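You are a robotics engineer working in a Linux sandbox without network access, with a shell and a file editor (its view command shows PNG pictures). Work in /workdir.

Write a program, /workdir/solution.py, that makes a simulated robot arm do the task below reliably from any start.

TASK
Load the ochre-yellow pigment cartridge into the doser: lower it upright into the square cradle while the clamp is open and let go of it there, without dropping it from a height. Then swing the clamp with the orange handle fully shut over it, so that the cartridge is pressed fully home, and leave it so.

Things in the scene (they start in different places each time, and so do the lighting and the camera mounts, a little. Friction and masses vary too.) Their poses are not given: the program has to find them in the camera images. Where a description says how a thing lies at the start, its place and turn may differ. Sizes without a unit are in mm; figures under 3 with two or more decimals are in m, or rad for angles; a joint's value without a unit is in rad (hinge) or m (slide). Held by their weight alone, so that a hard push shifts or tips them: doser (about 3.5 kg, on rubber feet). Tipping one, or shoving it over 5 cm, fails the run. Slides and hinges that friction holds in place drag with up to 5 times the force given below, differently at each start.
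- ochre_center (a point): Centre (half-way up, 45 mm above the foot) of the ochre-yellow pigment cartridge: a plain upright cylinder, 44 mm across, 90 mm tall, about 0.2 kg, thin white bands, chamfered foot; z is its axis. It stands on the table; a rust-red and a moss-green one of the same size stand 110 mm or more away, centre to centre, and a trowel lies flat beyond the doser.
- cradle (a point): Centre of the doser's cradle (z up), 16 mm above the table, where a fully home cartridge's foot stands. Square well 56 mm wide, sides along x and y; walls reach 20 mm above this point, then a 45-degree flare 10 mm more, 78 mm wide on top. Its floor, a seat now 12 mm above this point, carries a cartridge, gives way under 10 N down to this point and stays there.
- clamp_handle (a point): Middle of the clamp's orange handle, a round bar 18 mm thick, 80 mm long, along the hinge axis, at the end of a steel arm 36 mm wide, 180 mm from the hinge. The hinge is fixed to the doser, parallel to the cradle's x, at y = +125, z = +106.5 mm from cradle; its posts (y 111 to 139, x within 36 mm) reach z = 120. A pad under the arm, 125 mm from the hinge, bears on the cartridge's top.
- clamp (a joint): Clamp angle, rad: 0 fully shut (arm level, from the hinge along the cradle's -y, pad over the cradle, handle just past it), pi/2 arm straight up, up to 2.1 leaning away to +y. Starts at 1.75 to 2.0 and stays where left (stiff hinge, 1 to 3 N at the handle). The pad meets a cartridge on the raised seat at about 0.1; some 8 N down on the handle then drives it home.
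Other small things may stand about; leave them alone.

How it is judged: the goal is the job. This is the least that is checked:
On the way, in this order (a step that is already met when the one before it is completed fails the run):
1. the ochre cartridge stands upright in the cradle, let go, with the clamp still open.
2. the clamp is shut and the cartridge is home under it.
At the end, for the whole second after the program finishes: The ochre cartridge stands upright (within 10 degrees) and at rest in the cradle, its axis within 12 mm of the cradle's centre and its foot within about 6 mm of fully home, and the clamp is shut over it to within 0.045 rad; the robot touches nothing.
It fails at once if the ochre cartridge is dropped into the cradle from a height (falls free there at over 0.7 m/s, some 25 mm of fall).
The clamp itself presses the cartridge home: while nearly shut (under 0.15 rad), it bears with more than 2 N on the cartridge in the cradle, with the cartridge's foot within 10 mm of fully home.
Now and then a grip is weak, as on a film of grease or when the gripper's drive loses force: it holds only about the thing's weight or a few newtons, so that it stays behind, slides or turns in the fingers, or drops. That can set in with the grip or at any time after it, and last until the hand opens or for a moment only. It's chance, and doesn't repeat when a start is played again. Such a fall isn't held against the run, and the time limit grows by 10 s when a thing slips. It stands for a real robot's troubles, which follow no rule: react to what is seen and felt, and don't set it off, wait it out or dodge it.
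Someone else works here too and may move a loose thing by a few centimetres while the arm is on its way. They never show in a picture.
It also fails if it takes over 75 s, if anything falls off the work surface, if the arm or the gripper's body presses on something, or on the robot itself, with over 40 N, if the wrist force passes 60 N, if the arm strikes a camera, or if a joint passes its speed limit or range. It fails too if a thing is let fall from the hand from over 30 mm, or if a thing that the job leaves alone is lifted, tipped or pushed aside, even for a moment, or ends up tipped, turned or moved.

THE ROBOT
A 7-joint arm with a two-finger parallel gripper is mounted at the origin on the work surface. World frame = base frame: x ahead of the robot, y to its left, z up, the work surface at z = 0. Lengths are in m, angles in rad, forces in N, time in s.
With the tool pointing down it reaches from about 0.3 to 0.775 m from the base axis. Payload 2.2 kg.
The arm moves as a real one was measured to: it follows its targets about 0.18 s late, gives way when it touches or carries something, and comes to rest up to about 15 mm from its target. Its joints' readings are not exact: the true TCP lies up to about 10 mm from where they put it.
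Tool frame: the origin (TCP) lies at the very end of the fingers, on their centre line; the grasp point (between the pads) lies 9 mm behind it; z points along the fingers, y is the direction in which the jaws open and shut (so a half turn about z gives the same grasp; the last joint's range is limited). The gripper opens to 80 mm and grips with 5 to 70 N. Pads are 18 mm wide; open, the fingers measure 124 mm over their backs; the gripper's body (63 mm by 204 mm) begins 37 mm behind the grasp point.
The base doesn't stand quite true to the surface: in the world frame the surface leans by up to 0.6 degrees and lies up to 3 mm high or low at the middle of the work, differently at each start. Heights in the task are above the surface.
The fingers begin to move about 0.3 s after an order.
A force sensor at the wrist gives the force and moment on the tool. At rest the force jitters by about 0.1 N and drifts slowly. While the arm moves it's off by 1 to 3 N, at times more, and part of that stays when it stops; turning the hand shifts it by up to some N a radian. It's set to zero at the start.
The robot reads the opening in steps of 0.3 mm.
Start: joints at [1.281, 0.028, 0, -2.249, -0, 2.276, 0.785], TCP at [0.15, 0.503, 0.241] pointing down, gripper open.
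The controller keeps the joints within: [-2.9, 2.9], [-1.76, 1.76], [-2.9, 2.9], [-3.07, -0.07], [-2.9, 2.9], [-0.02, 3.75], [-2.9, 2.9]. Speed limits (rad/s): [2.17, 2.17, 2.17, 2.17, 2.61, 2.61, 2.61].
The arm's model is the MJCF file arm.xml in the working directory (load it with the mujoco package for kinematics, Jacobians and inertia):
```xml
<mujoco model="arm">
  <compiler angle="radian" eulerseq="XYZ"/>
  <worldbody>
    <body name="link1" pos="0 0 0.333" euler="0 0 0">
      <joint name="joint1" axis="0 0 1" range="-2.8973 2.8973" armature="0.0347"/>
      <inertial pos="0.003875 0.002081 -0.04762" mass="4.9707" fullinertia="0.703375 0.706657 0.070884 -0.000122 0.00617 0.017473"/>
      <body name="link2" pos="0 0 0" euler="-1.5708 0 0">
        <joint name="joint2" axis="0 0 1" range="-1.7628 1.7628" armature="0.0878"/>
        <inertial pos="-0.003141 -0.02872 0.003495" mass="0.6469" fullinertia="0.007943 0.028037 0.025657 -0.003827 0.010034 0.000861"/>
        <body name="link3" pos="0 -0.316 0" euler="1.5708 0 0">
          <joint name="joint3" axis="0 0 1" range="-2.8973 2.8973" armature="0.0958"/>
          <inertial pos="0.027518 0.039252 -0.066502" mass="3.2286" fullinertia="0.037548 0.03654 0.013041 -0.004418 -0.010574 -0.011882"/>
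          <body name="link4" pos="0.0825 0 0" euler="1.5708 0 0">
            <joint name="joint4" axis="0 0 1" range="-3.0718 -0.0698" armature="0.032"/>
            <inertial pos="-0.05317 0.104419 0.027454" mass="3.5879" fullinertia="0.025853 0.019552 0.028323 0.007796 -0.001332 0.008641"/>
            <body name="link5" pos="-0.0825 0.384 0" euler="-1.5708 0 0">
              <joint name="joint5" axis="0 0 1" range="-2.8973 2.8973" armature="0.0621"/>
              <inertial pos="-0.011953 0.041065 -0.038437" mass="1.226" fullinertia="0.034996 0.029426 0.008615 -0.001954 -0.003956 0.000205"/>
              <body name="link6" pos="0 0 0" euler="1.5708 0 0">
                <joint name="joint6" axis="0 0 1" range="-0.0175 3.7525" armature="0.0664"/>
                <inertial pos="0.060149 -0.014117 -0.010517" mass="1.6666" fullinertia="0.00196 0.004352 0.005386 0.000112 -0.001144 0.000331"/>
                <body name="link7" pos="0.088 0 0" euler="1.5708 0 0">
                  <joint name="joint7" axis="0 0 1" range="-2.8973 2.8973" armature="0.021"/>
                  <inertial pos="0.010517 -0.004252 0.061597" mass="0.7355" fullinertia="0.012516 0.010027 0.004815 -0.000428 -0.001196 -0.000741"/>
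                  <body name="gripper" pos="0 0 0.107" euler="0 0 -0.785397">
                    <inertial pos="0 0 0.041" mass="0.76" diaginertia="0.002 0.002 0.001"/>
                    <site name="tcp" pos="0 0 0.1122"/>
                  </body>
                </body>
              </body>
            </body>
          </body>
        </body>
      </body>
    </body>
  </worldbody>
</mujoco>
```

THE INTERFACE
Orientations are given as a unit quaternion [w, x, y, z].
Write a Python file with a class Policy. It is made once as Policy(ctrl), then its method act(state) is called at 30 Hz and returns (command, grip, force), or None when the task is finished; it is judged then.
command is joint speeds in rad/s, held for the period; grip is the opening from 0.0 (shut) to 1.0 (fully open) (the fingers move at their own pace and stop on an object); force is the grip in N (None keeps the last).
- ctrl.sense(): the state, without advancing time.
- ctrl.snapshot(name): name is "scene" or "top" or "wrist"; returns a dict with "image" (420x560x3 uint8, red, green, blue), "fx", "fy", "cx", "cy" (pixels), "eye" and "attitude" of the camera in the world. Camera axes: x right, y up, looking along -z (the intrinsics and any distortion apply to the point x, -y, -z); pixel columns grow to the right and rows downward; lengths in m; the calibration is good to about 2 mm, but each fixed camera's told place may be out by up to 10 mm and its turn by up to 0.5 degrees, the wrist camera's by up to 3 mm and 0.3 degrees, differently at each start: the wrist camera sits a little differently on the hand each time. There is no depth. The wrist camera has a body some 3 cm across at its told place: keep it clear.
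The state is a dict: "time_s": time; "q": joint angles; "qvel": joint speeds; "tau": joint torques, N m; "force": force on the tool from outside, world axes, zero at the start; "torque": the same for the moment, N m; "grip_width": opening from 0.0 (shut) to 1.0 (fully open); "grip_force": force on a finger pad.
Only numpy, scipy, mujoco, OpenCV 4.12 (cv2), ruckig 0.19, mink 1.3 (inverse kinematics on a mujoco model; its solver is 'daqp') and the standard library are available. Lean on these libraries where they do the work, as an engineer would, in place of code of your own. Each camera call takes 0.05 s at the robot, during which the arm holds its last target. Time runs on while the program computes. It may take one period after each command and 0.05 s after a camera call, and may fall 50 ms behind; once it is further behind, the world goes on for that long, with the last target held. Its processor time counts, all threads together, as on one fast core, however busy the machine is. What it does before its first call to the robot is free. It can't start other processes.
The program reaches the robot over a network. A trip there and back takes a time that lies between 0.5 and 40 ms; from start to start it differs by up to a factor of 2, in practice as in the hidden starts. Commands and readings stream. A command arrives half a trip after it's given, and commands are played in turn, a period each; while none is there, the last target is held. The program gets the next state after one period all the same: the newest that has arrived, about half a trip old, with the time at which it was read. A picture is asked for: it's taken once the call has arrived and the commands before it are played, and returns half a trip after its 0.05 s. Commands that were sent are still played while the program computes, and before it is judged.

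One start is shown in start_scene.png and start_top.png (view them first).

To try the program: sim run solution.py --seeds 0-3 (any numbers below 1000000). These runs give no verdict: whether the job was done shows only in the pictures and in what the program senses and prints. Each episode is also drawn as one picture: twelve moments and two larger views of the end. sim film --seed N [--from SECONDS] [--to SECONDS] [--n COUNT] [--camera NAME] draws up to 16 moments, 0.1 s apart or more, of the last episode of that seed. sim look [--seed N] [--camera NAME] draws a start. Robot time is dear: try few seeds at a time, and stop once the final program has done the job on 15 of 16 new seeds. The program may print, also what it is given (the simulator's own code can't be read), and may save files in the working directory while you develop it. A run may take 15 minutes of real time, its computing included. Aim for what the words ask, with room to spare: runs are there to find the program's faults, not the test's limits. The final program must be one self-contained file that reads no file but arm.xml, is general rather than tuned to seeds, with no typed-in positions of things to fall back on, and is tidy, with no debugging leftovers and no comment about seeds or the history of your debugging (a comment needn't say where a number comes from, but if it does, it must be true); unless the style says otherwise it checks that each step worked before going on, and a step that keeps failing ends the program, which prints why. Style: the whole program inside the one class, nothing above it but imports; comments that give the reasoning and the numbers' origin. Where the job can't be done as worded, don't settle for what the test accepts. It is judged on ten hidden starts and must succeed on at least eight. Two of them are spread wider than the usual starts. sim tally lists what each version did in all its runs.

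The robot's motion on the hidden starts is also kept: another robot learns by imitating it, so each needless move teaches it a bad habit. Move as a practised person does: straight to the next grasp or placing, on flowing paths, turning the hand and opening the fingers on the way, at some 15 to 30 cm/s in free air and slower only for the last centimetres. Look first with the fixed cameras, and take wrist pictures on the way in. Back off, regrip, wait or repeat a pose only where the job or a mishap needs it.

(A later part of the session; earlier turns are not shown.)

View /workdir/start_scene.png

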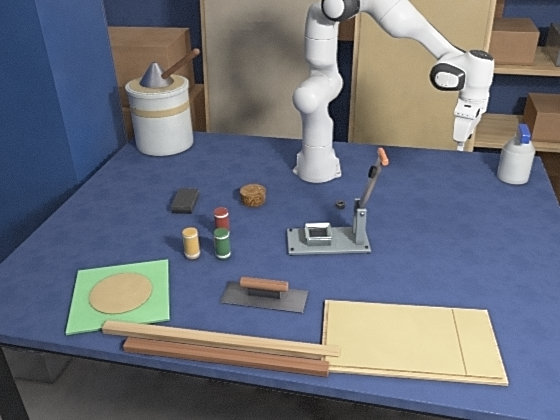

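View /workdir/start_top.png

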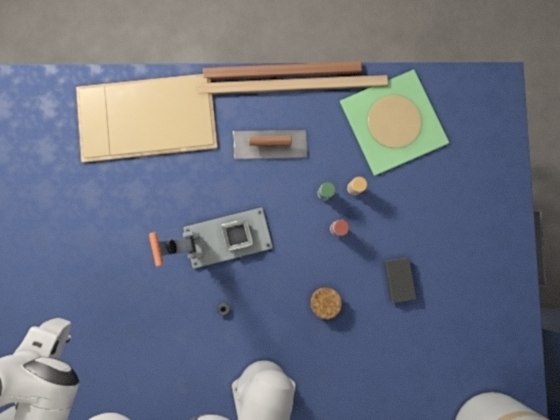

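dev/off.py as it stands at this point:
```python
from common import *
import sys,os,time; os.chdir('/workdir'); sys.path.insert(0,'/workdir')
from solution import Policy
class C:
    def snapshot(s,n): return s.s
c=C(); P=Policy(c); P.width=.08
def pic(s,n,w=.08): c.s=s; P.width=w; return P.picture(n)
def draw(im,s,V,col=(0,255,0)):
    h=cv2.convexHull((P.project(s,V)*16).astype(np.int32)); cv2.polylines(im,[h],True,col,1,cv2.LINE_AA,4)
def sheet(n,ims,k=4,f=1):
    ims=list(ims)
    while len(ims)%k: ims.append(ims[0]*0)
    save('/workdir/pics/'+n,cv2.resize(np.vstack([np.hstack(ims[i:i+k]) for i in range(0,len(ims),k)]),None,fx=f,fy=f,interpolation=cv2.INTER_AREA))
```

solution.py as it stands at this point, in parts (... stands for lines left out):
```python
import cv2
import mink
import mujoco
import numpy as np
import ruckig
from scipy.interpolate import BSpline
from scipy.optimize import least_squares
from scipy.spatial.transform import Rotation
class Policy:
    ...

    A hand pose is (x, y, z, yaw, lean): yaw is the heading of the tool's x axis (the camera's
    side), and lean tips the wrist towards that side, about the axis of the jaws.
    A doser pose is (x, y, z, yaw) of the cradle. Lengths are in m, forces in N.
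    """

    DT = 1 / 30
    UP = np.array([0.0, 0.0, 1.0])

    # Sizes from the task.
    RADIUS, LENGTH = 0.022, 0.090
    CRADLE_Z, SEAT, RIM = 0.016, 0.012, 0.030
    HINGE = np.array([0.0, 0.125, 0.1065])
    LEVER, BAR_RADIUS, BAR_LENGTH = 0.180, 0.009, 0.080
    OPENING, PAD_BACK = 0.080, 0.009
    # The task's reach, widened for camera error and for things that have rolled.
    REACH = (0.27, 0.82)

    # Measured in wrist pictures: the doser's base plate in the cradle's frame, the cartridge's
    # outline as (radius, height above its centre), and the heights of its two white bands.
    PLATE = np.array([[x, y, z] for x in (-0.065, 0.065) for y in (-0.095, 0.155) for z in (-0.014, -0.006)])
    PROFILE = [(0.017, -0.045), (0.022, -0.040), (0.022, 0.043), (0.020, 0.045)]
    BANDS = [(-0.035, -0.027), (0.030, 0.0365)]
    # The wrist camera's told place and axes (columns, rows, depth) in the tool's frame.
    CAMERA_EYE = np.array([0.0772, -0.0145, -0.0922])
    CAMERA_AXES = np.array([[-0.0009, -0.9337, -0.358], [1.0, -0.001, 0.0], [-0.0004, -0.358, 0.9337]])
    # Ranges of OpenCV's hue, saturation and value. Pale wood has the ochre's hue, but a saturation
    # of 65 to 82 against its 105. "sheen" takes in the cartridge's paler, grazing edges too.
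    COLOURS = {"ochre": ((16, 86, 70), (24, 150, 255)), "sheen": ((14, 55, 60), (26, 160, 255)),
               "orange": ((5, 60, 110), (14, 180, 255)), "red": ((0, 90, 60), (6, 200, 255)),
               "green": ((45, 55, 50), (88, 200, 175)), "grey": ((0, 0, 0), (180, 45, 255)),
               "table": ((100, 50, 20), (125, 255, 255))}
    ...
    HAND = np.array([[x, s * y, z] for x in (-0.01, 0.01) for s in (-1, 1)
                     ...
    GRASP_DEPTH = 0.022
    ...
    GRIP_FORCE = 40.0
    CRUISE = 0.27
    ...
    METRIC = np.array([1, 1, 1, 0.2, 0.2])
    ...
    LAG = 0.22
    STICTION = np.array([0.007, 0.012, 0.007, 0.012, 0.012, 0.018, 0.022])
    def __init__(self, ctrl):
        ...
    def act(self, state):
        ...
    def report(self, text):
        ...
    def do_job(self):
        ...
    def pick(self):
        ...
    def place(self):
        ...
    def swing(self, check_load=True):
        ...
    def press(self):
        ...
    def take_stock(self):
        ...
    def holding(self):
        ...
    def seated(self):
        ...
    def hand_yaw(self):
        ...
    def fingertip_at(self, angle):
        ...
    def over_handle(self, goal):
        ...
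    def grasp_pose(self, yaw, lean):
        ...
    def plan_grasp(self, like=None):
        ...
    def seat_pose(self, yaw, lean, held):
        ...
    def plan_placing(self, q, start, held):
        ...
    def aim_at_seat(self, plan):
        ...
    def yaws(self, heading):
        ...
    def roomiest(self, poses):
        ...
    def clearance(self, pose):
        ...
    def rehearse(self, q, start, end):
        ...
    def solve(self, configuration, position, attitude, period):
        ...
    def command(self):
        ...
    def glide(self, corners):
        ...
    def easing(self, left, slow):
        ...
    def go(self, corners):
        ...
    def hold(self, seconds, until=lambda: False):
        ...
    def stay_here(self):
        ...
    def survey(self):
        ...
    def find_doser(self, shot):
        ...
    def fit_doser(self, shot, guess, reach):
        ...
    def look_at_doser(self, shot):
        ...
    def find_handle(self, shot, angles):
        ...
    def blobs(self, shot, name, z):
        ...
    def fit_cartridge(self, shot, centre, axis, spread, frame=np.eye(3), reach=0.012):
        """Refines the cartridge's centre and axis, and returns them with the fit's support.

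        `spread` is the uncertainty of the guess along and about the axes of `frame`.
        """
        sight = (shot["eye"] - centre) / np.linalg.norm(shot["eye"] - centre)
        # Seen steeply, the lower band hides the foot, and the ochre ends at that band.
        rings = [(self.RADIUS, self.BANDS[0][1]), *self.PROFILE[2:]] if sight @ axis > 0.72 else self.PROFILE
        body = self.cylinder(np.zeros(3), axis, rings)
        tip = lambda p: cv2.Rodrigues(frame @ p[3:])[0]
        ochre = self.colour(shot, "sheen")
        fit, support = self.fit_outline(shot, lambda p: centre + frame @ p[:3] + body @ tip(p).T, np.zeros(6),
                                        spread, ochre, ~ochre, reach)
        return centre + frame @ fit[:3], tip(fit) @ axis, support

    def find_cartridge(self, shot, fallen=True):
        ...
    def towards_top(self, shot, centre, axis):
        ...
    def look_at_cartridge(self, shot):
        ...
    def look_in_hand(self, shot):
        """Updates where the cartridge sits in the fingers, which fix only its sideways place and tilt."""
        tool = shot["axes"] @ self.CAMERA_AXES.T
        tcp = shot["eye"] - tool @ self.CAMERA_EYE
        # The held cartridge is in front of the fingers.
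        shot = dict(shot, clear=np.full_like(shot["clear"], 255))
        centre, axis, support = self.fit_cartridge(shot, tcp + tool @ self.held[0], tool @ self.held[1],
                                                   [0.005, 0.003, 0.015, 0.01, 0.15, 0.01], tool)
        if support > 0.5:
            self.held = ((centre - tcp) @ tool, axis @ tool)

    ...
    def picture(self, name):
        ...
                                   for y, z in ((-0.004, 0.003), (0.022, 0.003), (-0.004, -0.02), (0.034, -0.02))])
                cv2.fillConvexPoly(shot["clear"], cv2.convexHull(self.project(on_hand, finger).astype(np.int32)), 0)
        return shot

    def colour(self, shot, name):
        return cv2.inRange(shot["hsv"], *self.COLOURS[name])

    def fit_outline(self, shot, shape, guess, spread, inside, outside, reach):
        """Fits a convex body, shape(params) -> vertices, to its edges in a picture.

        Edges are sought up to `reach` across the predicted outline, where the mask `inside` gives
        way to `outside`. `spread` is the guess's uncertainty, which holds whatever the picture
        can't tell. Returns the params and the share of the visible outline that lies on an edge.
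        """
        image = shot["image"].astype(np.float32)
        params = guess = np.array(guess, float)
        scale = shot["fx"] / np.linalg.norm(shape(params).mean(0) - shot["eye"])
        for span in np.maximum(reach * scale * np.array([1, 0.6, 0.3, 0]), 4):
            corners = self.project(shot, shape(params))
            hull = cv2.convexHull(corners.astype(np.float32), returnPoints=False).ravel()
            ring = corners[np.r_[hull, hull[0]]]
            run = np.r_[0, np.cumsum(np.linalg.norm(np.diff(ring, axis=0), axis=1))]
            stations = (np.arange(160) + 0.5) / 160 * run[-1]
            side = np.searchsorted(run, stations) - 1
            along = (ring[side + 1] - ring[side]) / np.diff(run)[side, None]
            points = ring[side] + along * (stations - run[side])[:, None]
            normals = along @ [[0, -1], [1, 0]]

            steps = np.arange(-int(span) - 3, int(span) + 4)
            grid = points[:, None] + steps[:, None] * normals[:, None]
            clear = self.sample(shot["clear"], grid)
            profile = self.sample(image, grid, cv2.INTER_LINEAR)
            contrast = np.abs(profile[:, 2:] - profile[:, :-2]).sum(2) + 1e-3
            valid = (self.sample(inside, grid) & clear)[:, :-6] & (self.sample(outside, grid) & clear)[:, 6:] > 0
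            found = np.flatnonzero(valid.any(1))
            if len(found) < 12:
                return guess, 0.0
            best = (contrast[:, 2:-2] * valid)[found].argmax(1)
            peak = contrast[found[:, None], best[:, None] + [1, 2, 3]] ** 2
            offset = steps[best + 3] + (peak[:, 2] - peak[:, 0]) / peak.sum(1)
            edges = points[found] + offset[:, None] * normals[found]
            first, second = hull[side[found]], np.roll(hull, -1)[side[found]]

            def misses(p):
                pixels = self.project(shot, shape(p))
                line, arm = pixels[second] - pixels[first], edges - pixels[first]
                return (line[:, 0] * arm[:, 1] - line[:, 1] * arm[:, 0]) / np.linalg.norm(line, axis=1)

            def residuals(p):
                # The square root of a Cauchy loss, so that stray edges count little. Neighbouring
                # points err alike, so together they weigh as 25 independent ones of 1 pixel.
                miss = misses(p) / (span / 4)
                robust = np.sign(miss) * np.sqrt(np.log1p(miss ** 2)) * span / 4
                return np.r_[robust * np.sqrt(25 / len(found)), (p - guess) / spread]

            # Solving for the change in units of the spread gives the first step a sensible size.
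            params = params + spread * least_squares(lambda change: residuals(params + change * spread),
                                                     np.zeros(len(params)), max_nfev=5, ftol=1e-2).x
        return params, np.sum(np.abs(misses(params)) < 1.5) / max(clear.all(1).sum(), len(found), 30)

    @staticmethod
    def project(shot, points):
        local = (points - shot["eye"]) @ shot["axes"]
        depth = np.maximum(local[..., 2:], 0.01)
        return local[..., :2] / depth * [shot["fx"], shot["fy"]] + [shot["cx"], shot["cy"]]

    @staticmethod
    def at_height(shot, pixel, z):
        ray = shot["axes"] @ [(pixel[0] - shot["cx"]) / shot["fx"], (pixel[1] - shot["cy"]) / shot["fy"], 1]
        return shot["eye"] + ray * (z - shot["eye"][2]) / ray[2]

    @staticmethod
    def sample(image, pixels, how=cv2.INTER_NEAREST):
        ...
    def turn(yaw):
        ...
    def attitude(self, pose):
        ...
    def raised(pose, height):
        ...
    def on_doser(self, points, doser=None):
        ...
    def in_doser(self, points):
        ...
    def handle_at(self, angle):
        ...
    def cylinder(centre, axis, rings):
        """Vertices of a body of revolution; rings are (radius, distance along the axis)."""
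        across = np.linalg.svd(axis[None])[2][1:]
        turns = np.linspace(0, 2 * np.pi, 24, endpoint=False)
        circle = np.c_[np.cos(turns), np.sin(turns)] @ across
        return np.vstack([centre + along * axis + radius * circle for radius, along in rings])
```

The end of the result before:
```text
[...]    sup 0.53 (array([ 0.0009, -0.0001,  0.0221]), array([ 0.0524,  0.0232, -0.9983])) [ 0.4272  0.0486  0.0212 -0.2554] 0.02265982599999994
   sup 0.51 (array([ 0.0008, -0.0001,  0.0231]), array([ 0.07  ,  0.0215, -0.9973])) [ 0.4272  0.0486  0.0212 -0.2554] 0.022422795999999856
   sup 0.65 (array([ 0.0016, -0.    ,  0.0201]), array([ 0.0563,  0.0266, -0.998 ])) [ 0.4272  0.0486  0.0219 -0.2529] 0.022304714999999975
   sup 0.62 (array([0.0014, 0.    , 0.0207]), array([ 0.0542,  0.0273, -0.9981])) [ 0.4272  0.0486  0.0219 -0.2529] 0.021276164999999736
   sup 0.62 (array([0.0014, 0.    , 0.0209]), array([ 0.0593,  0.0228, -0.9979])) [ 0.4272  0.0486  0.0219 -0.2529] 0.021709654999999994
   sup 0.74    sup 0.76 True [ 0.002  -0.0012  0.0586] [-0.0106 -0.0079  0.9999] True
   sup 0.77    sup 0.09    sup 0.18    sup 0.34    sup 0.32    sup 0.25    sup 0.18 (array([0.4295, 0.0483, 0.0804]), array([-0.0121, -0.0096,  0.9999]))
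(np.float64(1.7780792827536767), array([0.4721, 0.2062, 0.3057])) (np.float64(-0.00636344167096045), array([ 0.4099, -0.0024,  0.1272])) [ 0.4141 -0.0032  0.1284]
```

```bash
cd /workdir/dev; cat > t5.py <<'E'
from off import *
L,PICS,EV=pickle.load(open('data/r_1799214355258931654.pkl','rb'))
ims=[]
for R,b in ((.022,-.027),(.0217,-.028),(.0217,-.029),(.022,-.029)):
 P.RADIUS=R; P.BANDS=[(-.035,b),0]; P.PROFILE=[(0.017, -0.045), (R, -0.040), (R, 0.043), (0.020, 0.045)]; print(R,b)
 for i in (2,3,4):
    s=pic(PICS[i],'wrist'); print(P.fit_cartridge(s,np.array([.643,-.17,.052]),P.UP,[.02,.02,.01,.05,.05,.1]))
 for i in (5,8):
    P.held=(np.array([0,0,.014]),np.array([0,0,-1.])); s=pic(PICS[i],'wrist',.043); P.look_in_hand(s); print(P.held)
    if R==.022 and b==-.027:
        on=dict(s,eye=P.CAMERA_EYE,axes=P.CAMERA_AXES); im=s['image'].copy(); draw(im,on,P.cylinder(*P.held,[(R,b),*P.PROFILE[2:]])); ims+=[im[180:,230:520],cv2.cvtColor(P.colour(s,'sheen'),cv2.COLOR_GRAY2RGB)[180:,230:520]]
sheet('b.png',ims,2,2.5)
E
python t5.py
```

View /workdir/pics/b.png

```text
0.022 -0.027
(array([ 0.646 , -0.1705,  0.0569]), array([-0.0012, -0.0011,  1.    ]), np.float64(0.9))
(array([ 0.6427, -0.1696,  0.055 ]), array([-0.0022,  0.0118,  0.9999]), np.float64(0.9))
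(array([ 0.6421, -0.1679,  0.0545]), array([-0.0026,  0.013 ,  0.9999]), np.float64(0.9))
(array([ 0.0016, -0.0001,  0.0198]), array([ 0.044 ,  0.0307, -0.9985]))
(array([ 0.0016, -0.    ,  0.0201]), array([ 0.0563,  0.0266, -0.998 ]))
0.0217 -0.028
(array([ 0.6455, -0.169 ,  0.06  ]), array([-0.0051,  0.0106,  0.9999]), np.float64(0.8875))
(array([ 0.6427, -0.1686,  0.0575]), array([-0.0049,  0.0218,  0.9997]), np.float64(0.9))
(array([ 0.6422, -0.1671,  0.0562]), array([-0.0024,  0.0228,  0.9997]), np.float64(0.90625))
(array([ 0.0028, -0.0003,  0.0172]), array([ 0.0551,  0.0282, -0.998 ]))
(array([ 0.0024, -0.0001,  0.0184]), array([ 0.0592,  0.0249, -0.9979]))
0.0217 -0.029
(array([ 0.6455, -0.1692,  0.06  ]), array([-0.0071,  0.017 ,  0.9998]), np.float64(0.875))
(array([ 0.6426, -0.1688,  0.0574]), array([-0.0027,  0.0249,  0.9997]), np.float64(0.875))
(array([ 0.6422, -0.1672,  0.0562]), array([-0.0029,  0.0271,  0.9996]), np.float64(0.93125))
(array([ 0.0026, -0.0003,  0.0168]), array([ 0.0526,  0.0278, -0.9982]))
(array([ 0.0027, -0.0002,  0.0166]), array([ 0.0561,  0.0246, -0.9981]))
0.022 -0.029
(array([ 0.6462, -0.1711,  0.0567]), array([-0.0059,  0.0131,  0.9999]), np.float64(0.89375))
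(array([ 0.6427, -0.1699,  0.055 ]), array([-0.0031,  0.0213,  0.9998]), np.float64(0.89375))
(array([ 0.6421, -0.1681,  0.0546]), array([-0.0018,  0.022 ,  0.9998]), np.float64(0.90625))
(array([ 0.0017, -0.0001,  0.0182]), array([ 0.0535,  0.029 , -0.9981]))
(array([0.0014, 0.0001, 0.0192]), array([ 0.0583,  0.0227, -0.998 ]))
```

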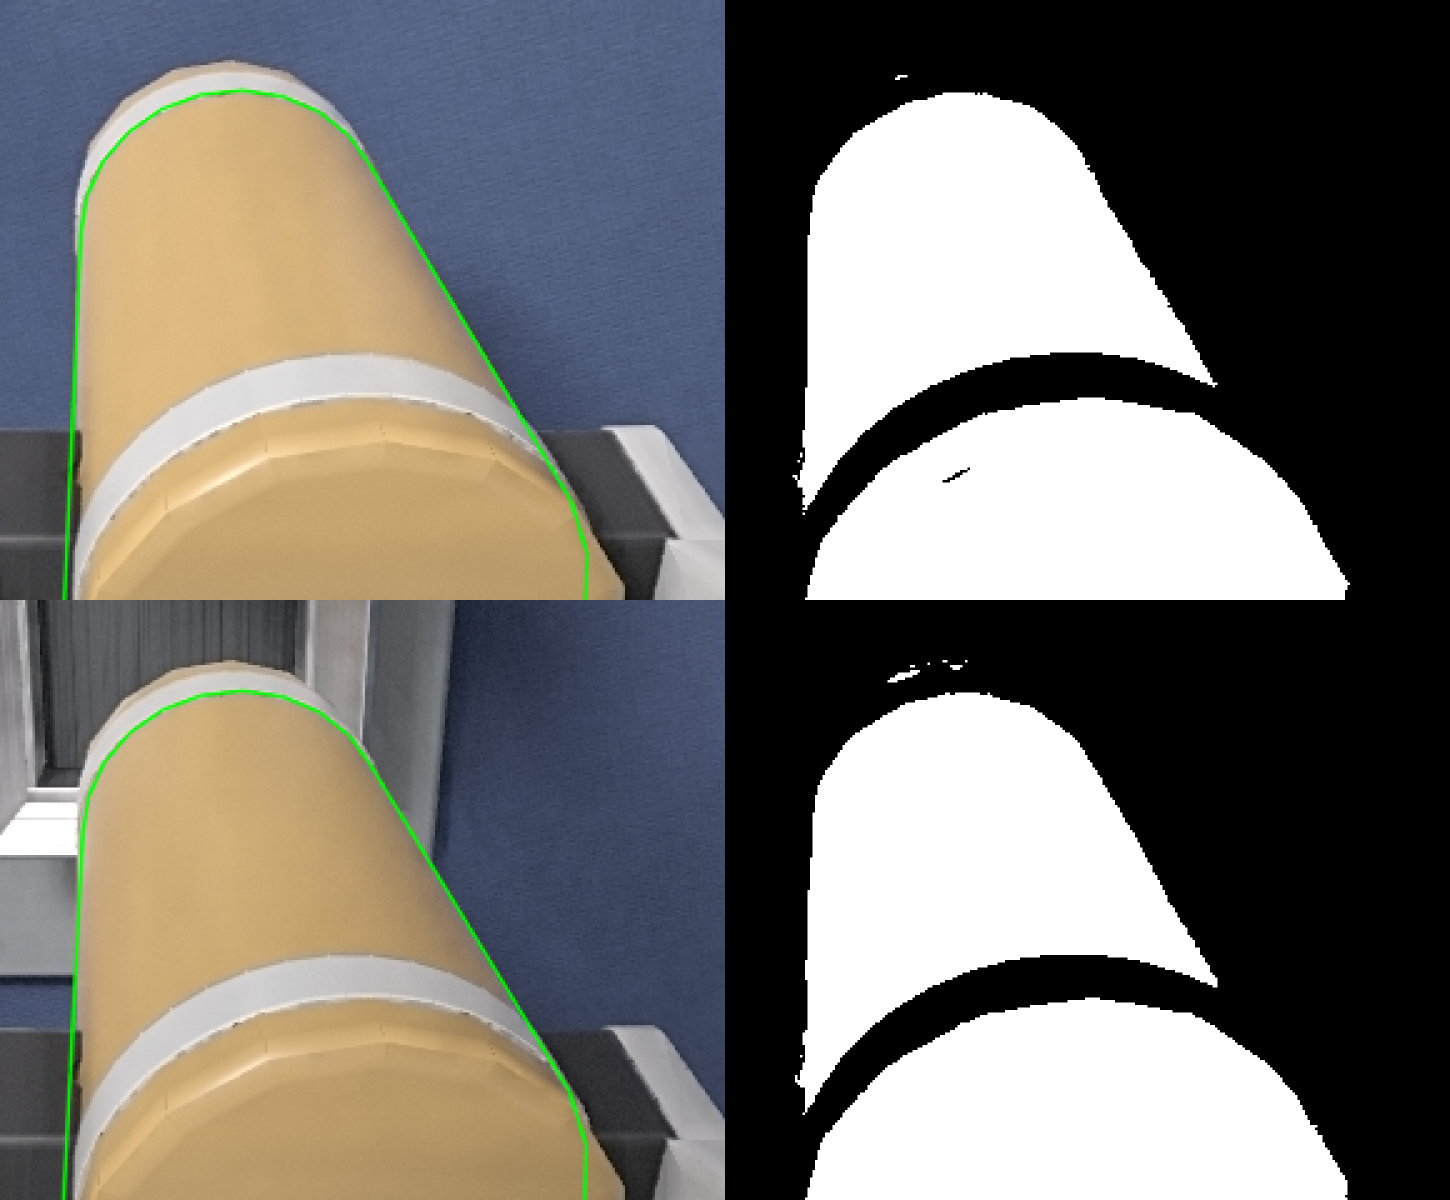

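```bash
cd /workdir; python - <<'E'
s=open('solution.py').read()
a=s.index("            hull = cv2.convexHull(corners.astype(np.float32), returnPoints=False)"); b=s.index("            steps = np.arange(-int(span)")
s=s[:a]+'''            points, normals, ends = map(np.vstack, zip(*(self.stations(corners, part) for part in parts)))
'''+s[b:]
s=s.replace("first, second = hull[side[found]], np.roll(hull, -1)[side[found]]","first, second = ends[found].T")
s=s.replace("def fit_outline(self, shot, shape, guess, spread, inside, outside, reach):","def fit_outline(self, shot, shape, guess, spread, inside, outside, reach, parts=(slice(None),)):")
s=s.replace('''        Edges are sought up to `reach` across the predicted outline, where the mask `inside` gives
        way to `outside`. `spread` is the guess's uncertainty, which holds whatever the picture
        can't tell. Returns''','''        Edges are sought up to `reach` across the predicted outlines of its `parts` (slices of the
        vertices), where the mask `inside` gives way to `outside`. `spread` is the guess's
        uncertainty, which holds whatever the picture can't tell.
        Returns''')
s=s.replace('''    @staticmethod
    def project(''','''    @staticmethod
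    def stations(corners, part):
        """Points spaced evenly round a part's outline, with outward normals and their sides' ends."""
        hull = cv2.convexHull(corners[part].astype(np.float32), returnPoints=False).ravel()
        hull = np.arange(len(corners))[part][np.r_[hull, hull[0]]]
        sides = np.diff(corners[hull], axis=0)
        run = np.r_[0, np.cumsum(np.linalg.norm(sides, axis=1))]
        spots = (np.arange(140) + 0.5) / 140 * run[-1]
        side = np.searchsorted(run, spots) - 1
        along = sides[side] / np.diff(run)[side, None]
        points = corners[hull[side]] + along * (spots - run[side])[:, None]
        return points, along @ [[0, -1], [1, 0]], np.c_[hull[side], hull[side + 1]]

    @staticmethod
    def project(''',1)
s=s.replace('''        # Seen steeply, the lower band hides the foot, and the ochre ends at that band.
        rings = [(self.RADIUS, self.BANDS[0][1]), *self.PROFILE[2:]] if sight @ axis > 0.72 else self.PROFILE
''','''        rings, parts = self.PROFILE, [slice(None)]
        if sight @ axis > 0.72:
            # Seen steeply, the lower band hides the foot and the ochre ends at that band. From close
            # by, the arc of the upper band fixes the tilt and any slide along the axis.
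            rings = [(self.RADIUS, band[1]) for band in self.BANDS] + self.PROFILE[2:]
            if np.linalg.norm(shot["eye"] - centre) < 0.22:
                parts.append(slice(self.FACETS, None))
''')
s=s.replace("spread, ochre, ~ochre, reach)","spread, ochre, ~ochre, reach, parts)")
s=s.replace('''    @staticmethod
    def cylinder(centre''','''    def cylinder(self, centre''').replace("2 * np.pi, 24, endpoint","2 * np.pi, self.FACETS, endpoint")
s=s.replace("    UP = np.array([0.0, 0.0, 1.0])\n","    UP = np.array([0.0, 0.0, 1.0])\n    FACETS = 24\n")
open('solution.py','w').write(s)
E
cd dev; cat > t5.py <<'E'
from off import *
L,PICS,EV=pickle.load(open('data/r_1799214355258931654.pkl','rb'))
ims=[]
o=P.fit_cartridge
def fc(*a,**k):
    r=o(*a,**k); print('   sup',round(r[2],2),end=' '); return r
P.fit_cartridge=fc
for R,b,b2 in ((.022,-.027,.0365),(.022,-.027,.038),(.022,-.029,.037),(.022,-.025,.037),(.0218,-.027,.037)):
 P.RADIUS=R; P.BANDS=[(-.035,b),(0,b2)]; P.PROFILE=[(0.017, -0.045), (R, -0.040), (R, 0.043), (0.020, 0.045)]; print(R,b,b2)
 for i in (3,4):
    s=pic(PICS[i],'wrist'); print(P.fit_cartridge(s,np.array([.643,-.17,.052]),P.UP,[.02,.02,.01,.05,.05,.1]))
 for i,h in ((5,.014),(8,.014),(8,0),(8,.03)):
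    P.held=(np.array([0,0,h]),np.array([0,0,-1.])); s=pic(PICS[i],'wrist',.043); P.look_in_hand(s); print(P.held)
E
python t5.py
```

```text
0.022 -0.027 0.0365
   sup 0.9 (array([ 0.6427, -0.1696,  0.055 ]), array([-0.0031,  0.012 ,  0.9999]), np.float64(0.9))
   sup 0.93 (array([ 0.6421, -0.1681,  0.0542]), array([-0.0031,  0.0065,  1.    ]), np.float64(0.9285714285714286))
   sup 0.7 (array([0.003 , 0.0002, 0.0134]), array([-0.0019,  0.0447, -0.999 ]))
   sup 0.66 (array([0.0028, 0.0003, 0.0134]), array([-0.0018,  0.0438, -0.999 ]))
   sup 0.66 (array([0.0028, 0.0003, 0.0133]), array([-0.0013,  0.0434, -0.999 ]))
   sup 0.67 (array([0.0028, 0.0003, 0.0133]), array([-0.0014,  0.0436, -0.999 ]))
0.022 -0.027 0.038
   sup 0.9 (array([ 0.6427, -0.1696,  0.055 ]), array([-0.0032,  0.012 ,  0.9999]), np.float64(0.9))
   sup 0.95 (array([ 0.6422, -0.1678,  0.0548]), array([-0.0043,  0.0153,  0.9999]), np.float64(0.9535714285714286))
   sup 0.71 (array([0.0028, 0.0002, 0.0144]), array([ 0.0078,  0.044 , -0.999 ]))
   sup 0.64 (array([0.0028, 0.0003, 0.0141]), array([ 0.0101,  0.0404, -0.9991]))
   sup 0.63 (array([0.0027, 0.0003, 0.0143]), array([ 0.0096,  0.0411, -0.9991]))
   sup 0.68 (array([0.0027, 0.0003, 0.0143]), array([ 0.0092,  0.0421, -0.999 ]))
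0.022 -0.029 0.037
   sup 0.9 (array([ 0.6427, -0.1699,  0.055 ]), array([-0.0032,  0.0219,  0.9998]), np.float64(0.9))
   sup 0.93 (array([ 0.6421, -0.1683,  0.0542]), array([-0.0024,  0.0157,  0.9999]), np.float64(0.9285714285714286))
   sup 0.76 (array([0.0024, 0.0002, 0.0136]), array([ 0.0125,  0.0456, -0.9988]))
   sup 0.69 (array([0.0023, 0.0004, 0.0136]), array([ 0.0118,  0.0415, -0.999 ]))
   sup 0.68 (array([0.0024, 0.0004, 0.0135]), array([ 0.0122,  0.0409, -0.9991]))
   sup 0.71 (array([0.0023, 0.0004, 0.0136]), array([ 0.0115,  0.0429, -0.999 ]))
0.022 -0.025 0.037
   sup 0.91 (array([ 0.6427, -0.1693,  0.055 ]), array([-0.0028,  0.0035,  1.    ]), np.float64(0.9071428571428571))
   sup 0.93 (array([ 0.6422, -0.1676,  0.0546]), array([-0.0044,  0.0022,  1.    ]), np.float64(0.9285714285714286))
   sup 0.65 (array([0.0034, 0.0002, 0.0139]), array([-0.01  ,  0.0439, -0.9989]))
   sup 0.64 (array([0.0032, 0.0004, 0.0139]), array([-0.0087,  0.0421, -0.999 ]))
   sup 0.64 (array([0.0032, 0.0005, 0.0139]), array([-0.0096,  0.0408, -0.9991]))
   sup 0.66 (array([0.0032, 0.0004, 0.014 ]), array([-0.0101,  0.043 , -0.999 ]))
0.0218 -0.027 0.037
   sup 0.91 (array([ 0.6427, -0.1689,  0.0566]), array([-0.0027,  0.0165,  0.9999]), np.float64(0.9142857142857143))
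   sup 0.93 (array([ 0.6422, -0.1675,  0.0553]), array([-0.003 ,  0.0114,  0.9999]), np.float64(0.9321428571428572))
   sup 0.7 (array([0.0035, 0.    , 0.013 ]), array([ 0.0041,  0.0445, -0.999 ]))
   sup 0.67 (array([0.0033, 0.0002, 0.0131]), array([ 0.0041,  0.0431, -0.999 ]))
   sup 0.65 (array([0.0034, 0.0002, 0.0129]), array([ 0.0059,  0.0402, -0.9991]))
   sup 0.68 (array([0.0034, 0.0002, 0.013 ]), array([ 0.0045,  0.0429, -0.999 ]))
```

```bash
cd /workdir; sed -i 's/BANDS = \[(-0.035, -0.027), (0.030, 0.0365)\]/BANDS = [(-0.035, -0.028), (0.030, 0.037)]/; s/\[0.005, 0.003, 0.015, 0.01, 0.15, 0.01\], tool)/[0.005, 0.003, 0.015, 0.015, 0.15, 0.01], tool)/' solution.py
cat > dev/sum.py <<'E'
from off import *
for f in sys.argv[1:]:
    L,PICS,EV=pickle.load(open(f,'rb')); print(f,'T %.1f'%L[-1]['time_s'],'pics',len(PICS),'cpu %.3f'%max(l['cpu'] for l in L[1:]),'yaw %.2f'%L[-1]['doser'][3],L[-1]['doser'][:2])
    ph=[l['ph'].split('/')[0] for l in L]; i=0
    while i<len(L):
        j=i
        while j<len(L) and ph[j]==ph[i]: j+=1
        S=L[i:j]; P.doser=S[-1]['doser']; F=np.array([l['force'] for l in S])@P.turn(P.doser[3])
        x=''
        if ph[i]=='place': x='gmin %.0f'%min([l['grip_force'] for l in S if l['grip']==0]+[99])
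        if ph[i]=='swing':
            k=[n for n,l in enumerate(S) if 60<P.in_doser(l['tcp'])[1]*1e3<150 and l['grip_width']<.05 and P.in_doser(l['tcp'])[2]<.29]
            if k: x='mid F %s'%F[k].mean(0).round(1)
        print('  %5.1f %-10s'%(S[0]['time_s'],ph[i]),'end',(P.in_doser(S[-1]['tcp'])*1e3).round(1),'Fmin',F.min(0).round(1),'Fmax',F.max(0).round(1),x, 'zmin %.1f'%min(P.in_doser(l['tcp'])[2]*1e3 for l in S) if ph[i]=='press' else ''); i=j
    print('  held',[(round(e[0],1),(e[2][:3]*1e3).round(0).tolist(),e[2][3:5].round(2).tolist()) for e in EV if e[1]=='held'])
    print('  sup',' '.join('%s%.2f'%(e[1].split('_')[1][0],e[3]) for e in EV if e[1]!='held')); print('  handle',[e[2].round(3).tolist() for e in EV if 'handle' in e[1]])
E
cat > dev/go.sh <<'E'
#!/bin/bash
cd /workdir; cat solution.py dev/wrap.py $2 > dev/dbg.py; sim run dev/dbg.py --seeds $1 | tee dev/last.txt | grep -v drawn; grep drawn dev/last.txt | head -1; cd dev; python sum.py $(grep -o 'data/r_[0-9]*.pkl' last.txt)
E
dev/go.sh 1-4
```

```text
seed 1: stopped at 0.06 s: the program stopped with an error, or used up its computing time (0.06 s)
  peaks (forces smoothed over 0.04 s; joint_speed as a share of its limit): {'wrist_N': 0.03, 'joint_speed': 0.0}
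  printed:
    Traceback (most recent call last):
      File "/workdir/dev/dbg.py", line 835, in act
        s.L.append(dict(st,tcp=s.tcp,tool=s.tool,pose=s.pose.copy(),trim=s.trim.copy(),push=s.push.copy(),grip=s.grip,ph='/'.join(names[1:]),doser=getattr(s,'doser',None),cpu=time.process_time()-t))
                                                                                            ^^^^^^
    AttributeError: 'Policy' object has no attribute 'push'
seed 2: stopped at 0.06 s: the program stopped with an error, or used up its computing time (0.06 s)
  peaks (forces smoothed over 0.04 s; joint_speed as a share of its limit): {'wrist_N': 0.01, 'joint_speed': 0.0}
  printed:
    Traceback (most recent call last):
      File "/workdir/dev/dbg.py", line 835, in act
        s.L.append(dict(st,tcp=s.tcp,tool=s.tool,pose=s.pose.copy(),trim=s.trim.copy(),push=s.push.copy(),grip=s.grip,ph='/'.join(names[1:]),doser=getattr(s,'doser',None),cpu=time.process_time()-t))
                                                                                            ^^^^^^
    AttributeError: 'Policy' object has no attribute 'push'
seed 3: stopped at 0.06 s: the program stopped with an error, or used up its computing time (0.06 s)
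  peaks (forces smoothed over 0.04 s; joint_speed as a share of its limit): {'wrist_N': 0.04, 'joint_speed': 0.0}
  printed:
    Traceback (most recent call last):
      File "/workdir/dev/dbg.py", line 835, in act
        s.L.append(dict(st,tcp=s.tcp,tool=s.tool,pose=s.pose.copy(),trim=s.trim.copy(),push=s.push.copy(),grip=s.grip,ph='/'.join(names[1:]),doser=getattr(s,'doser',None),cpu=time.process_time()-t))
                                                                                            ^^^^^^
    AttributeError: 'Policy' object has no attribute 'push'
seed 4: stopped at 0.06 s: the program stopped with an error, or used up its computing time (0.06 s)
  peaks (forces smoothed over 0.04 s; joint_speed as a share of its limit): {'wrist_N': 0.04, 'joint_speed': 0.0}
  printed:
    Traceback (most recent call last):
      File "/workdir/dev/dbg.py", line 835, in act
        s.L.append(dict(st,tcp=s.tcp,tool=s.tool,pose=s.pose.copy(),trim=s.trim.copy(),push=s.push.copy(),grip=s.grip,ph='/'.join(names[1:]),doser=getattr(s,'doser',None),cpu=time.process_time()-t))
                                                                                            ^^^^^^
    AttributeError: 'Policy' object has no attribute 'push'
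4 run
```

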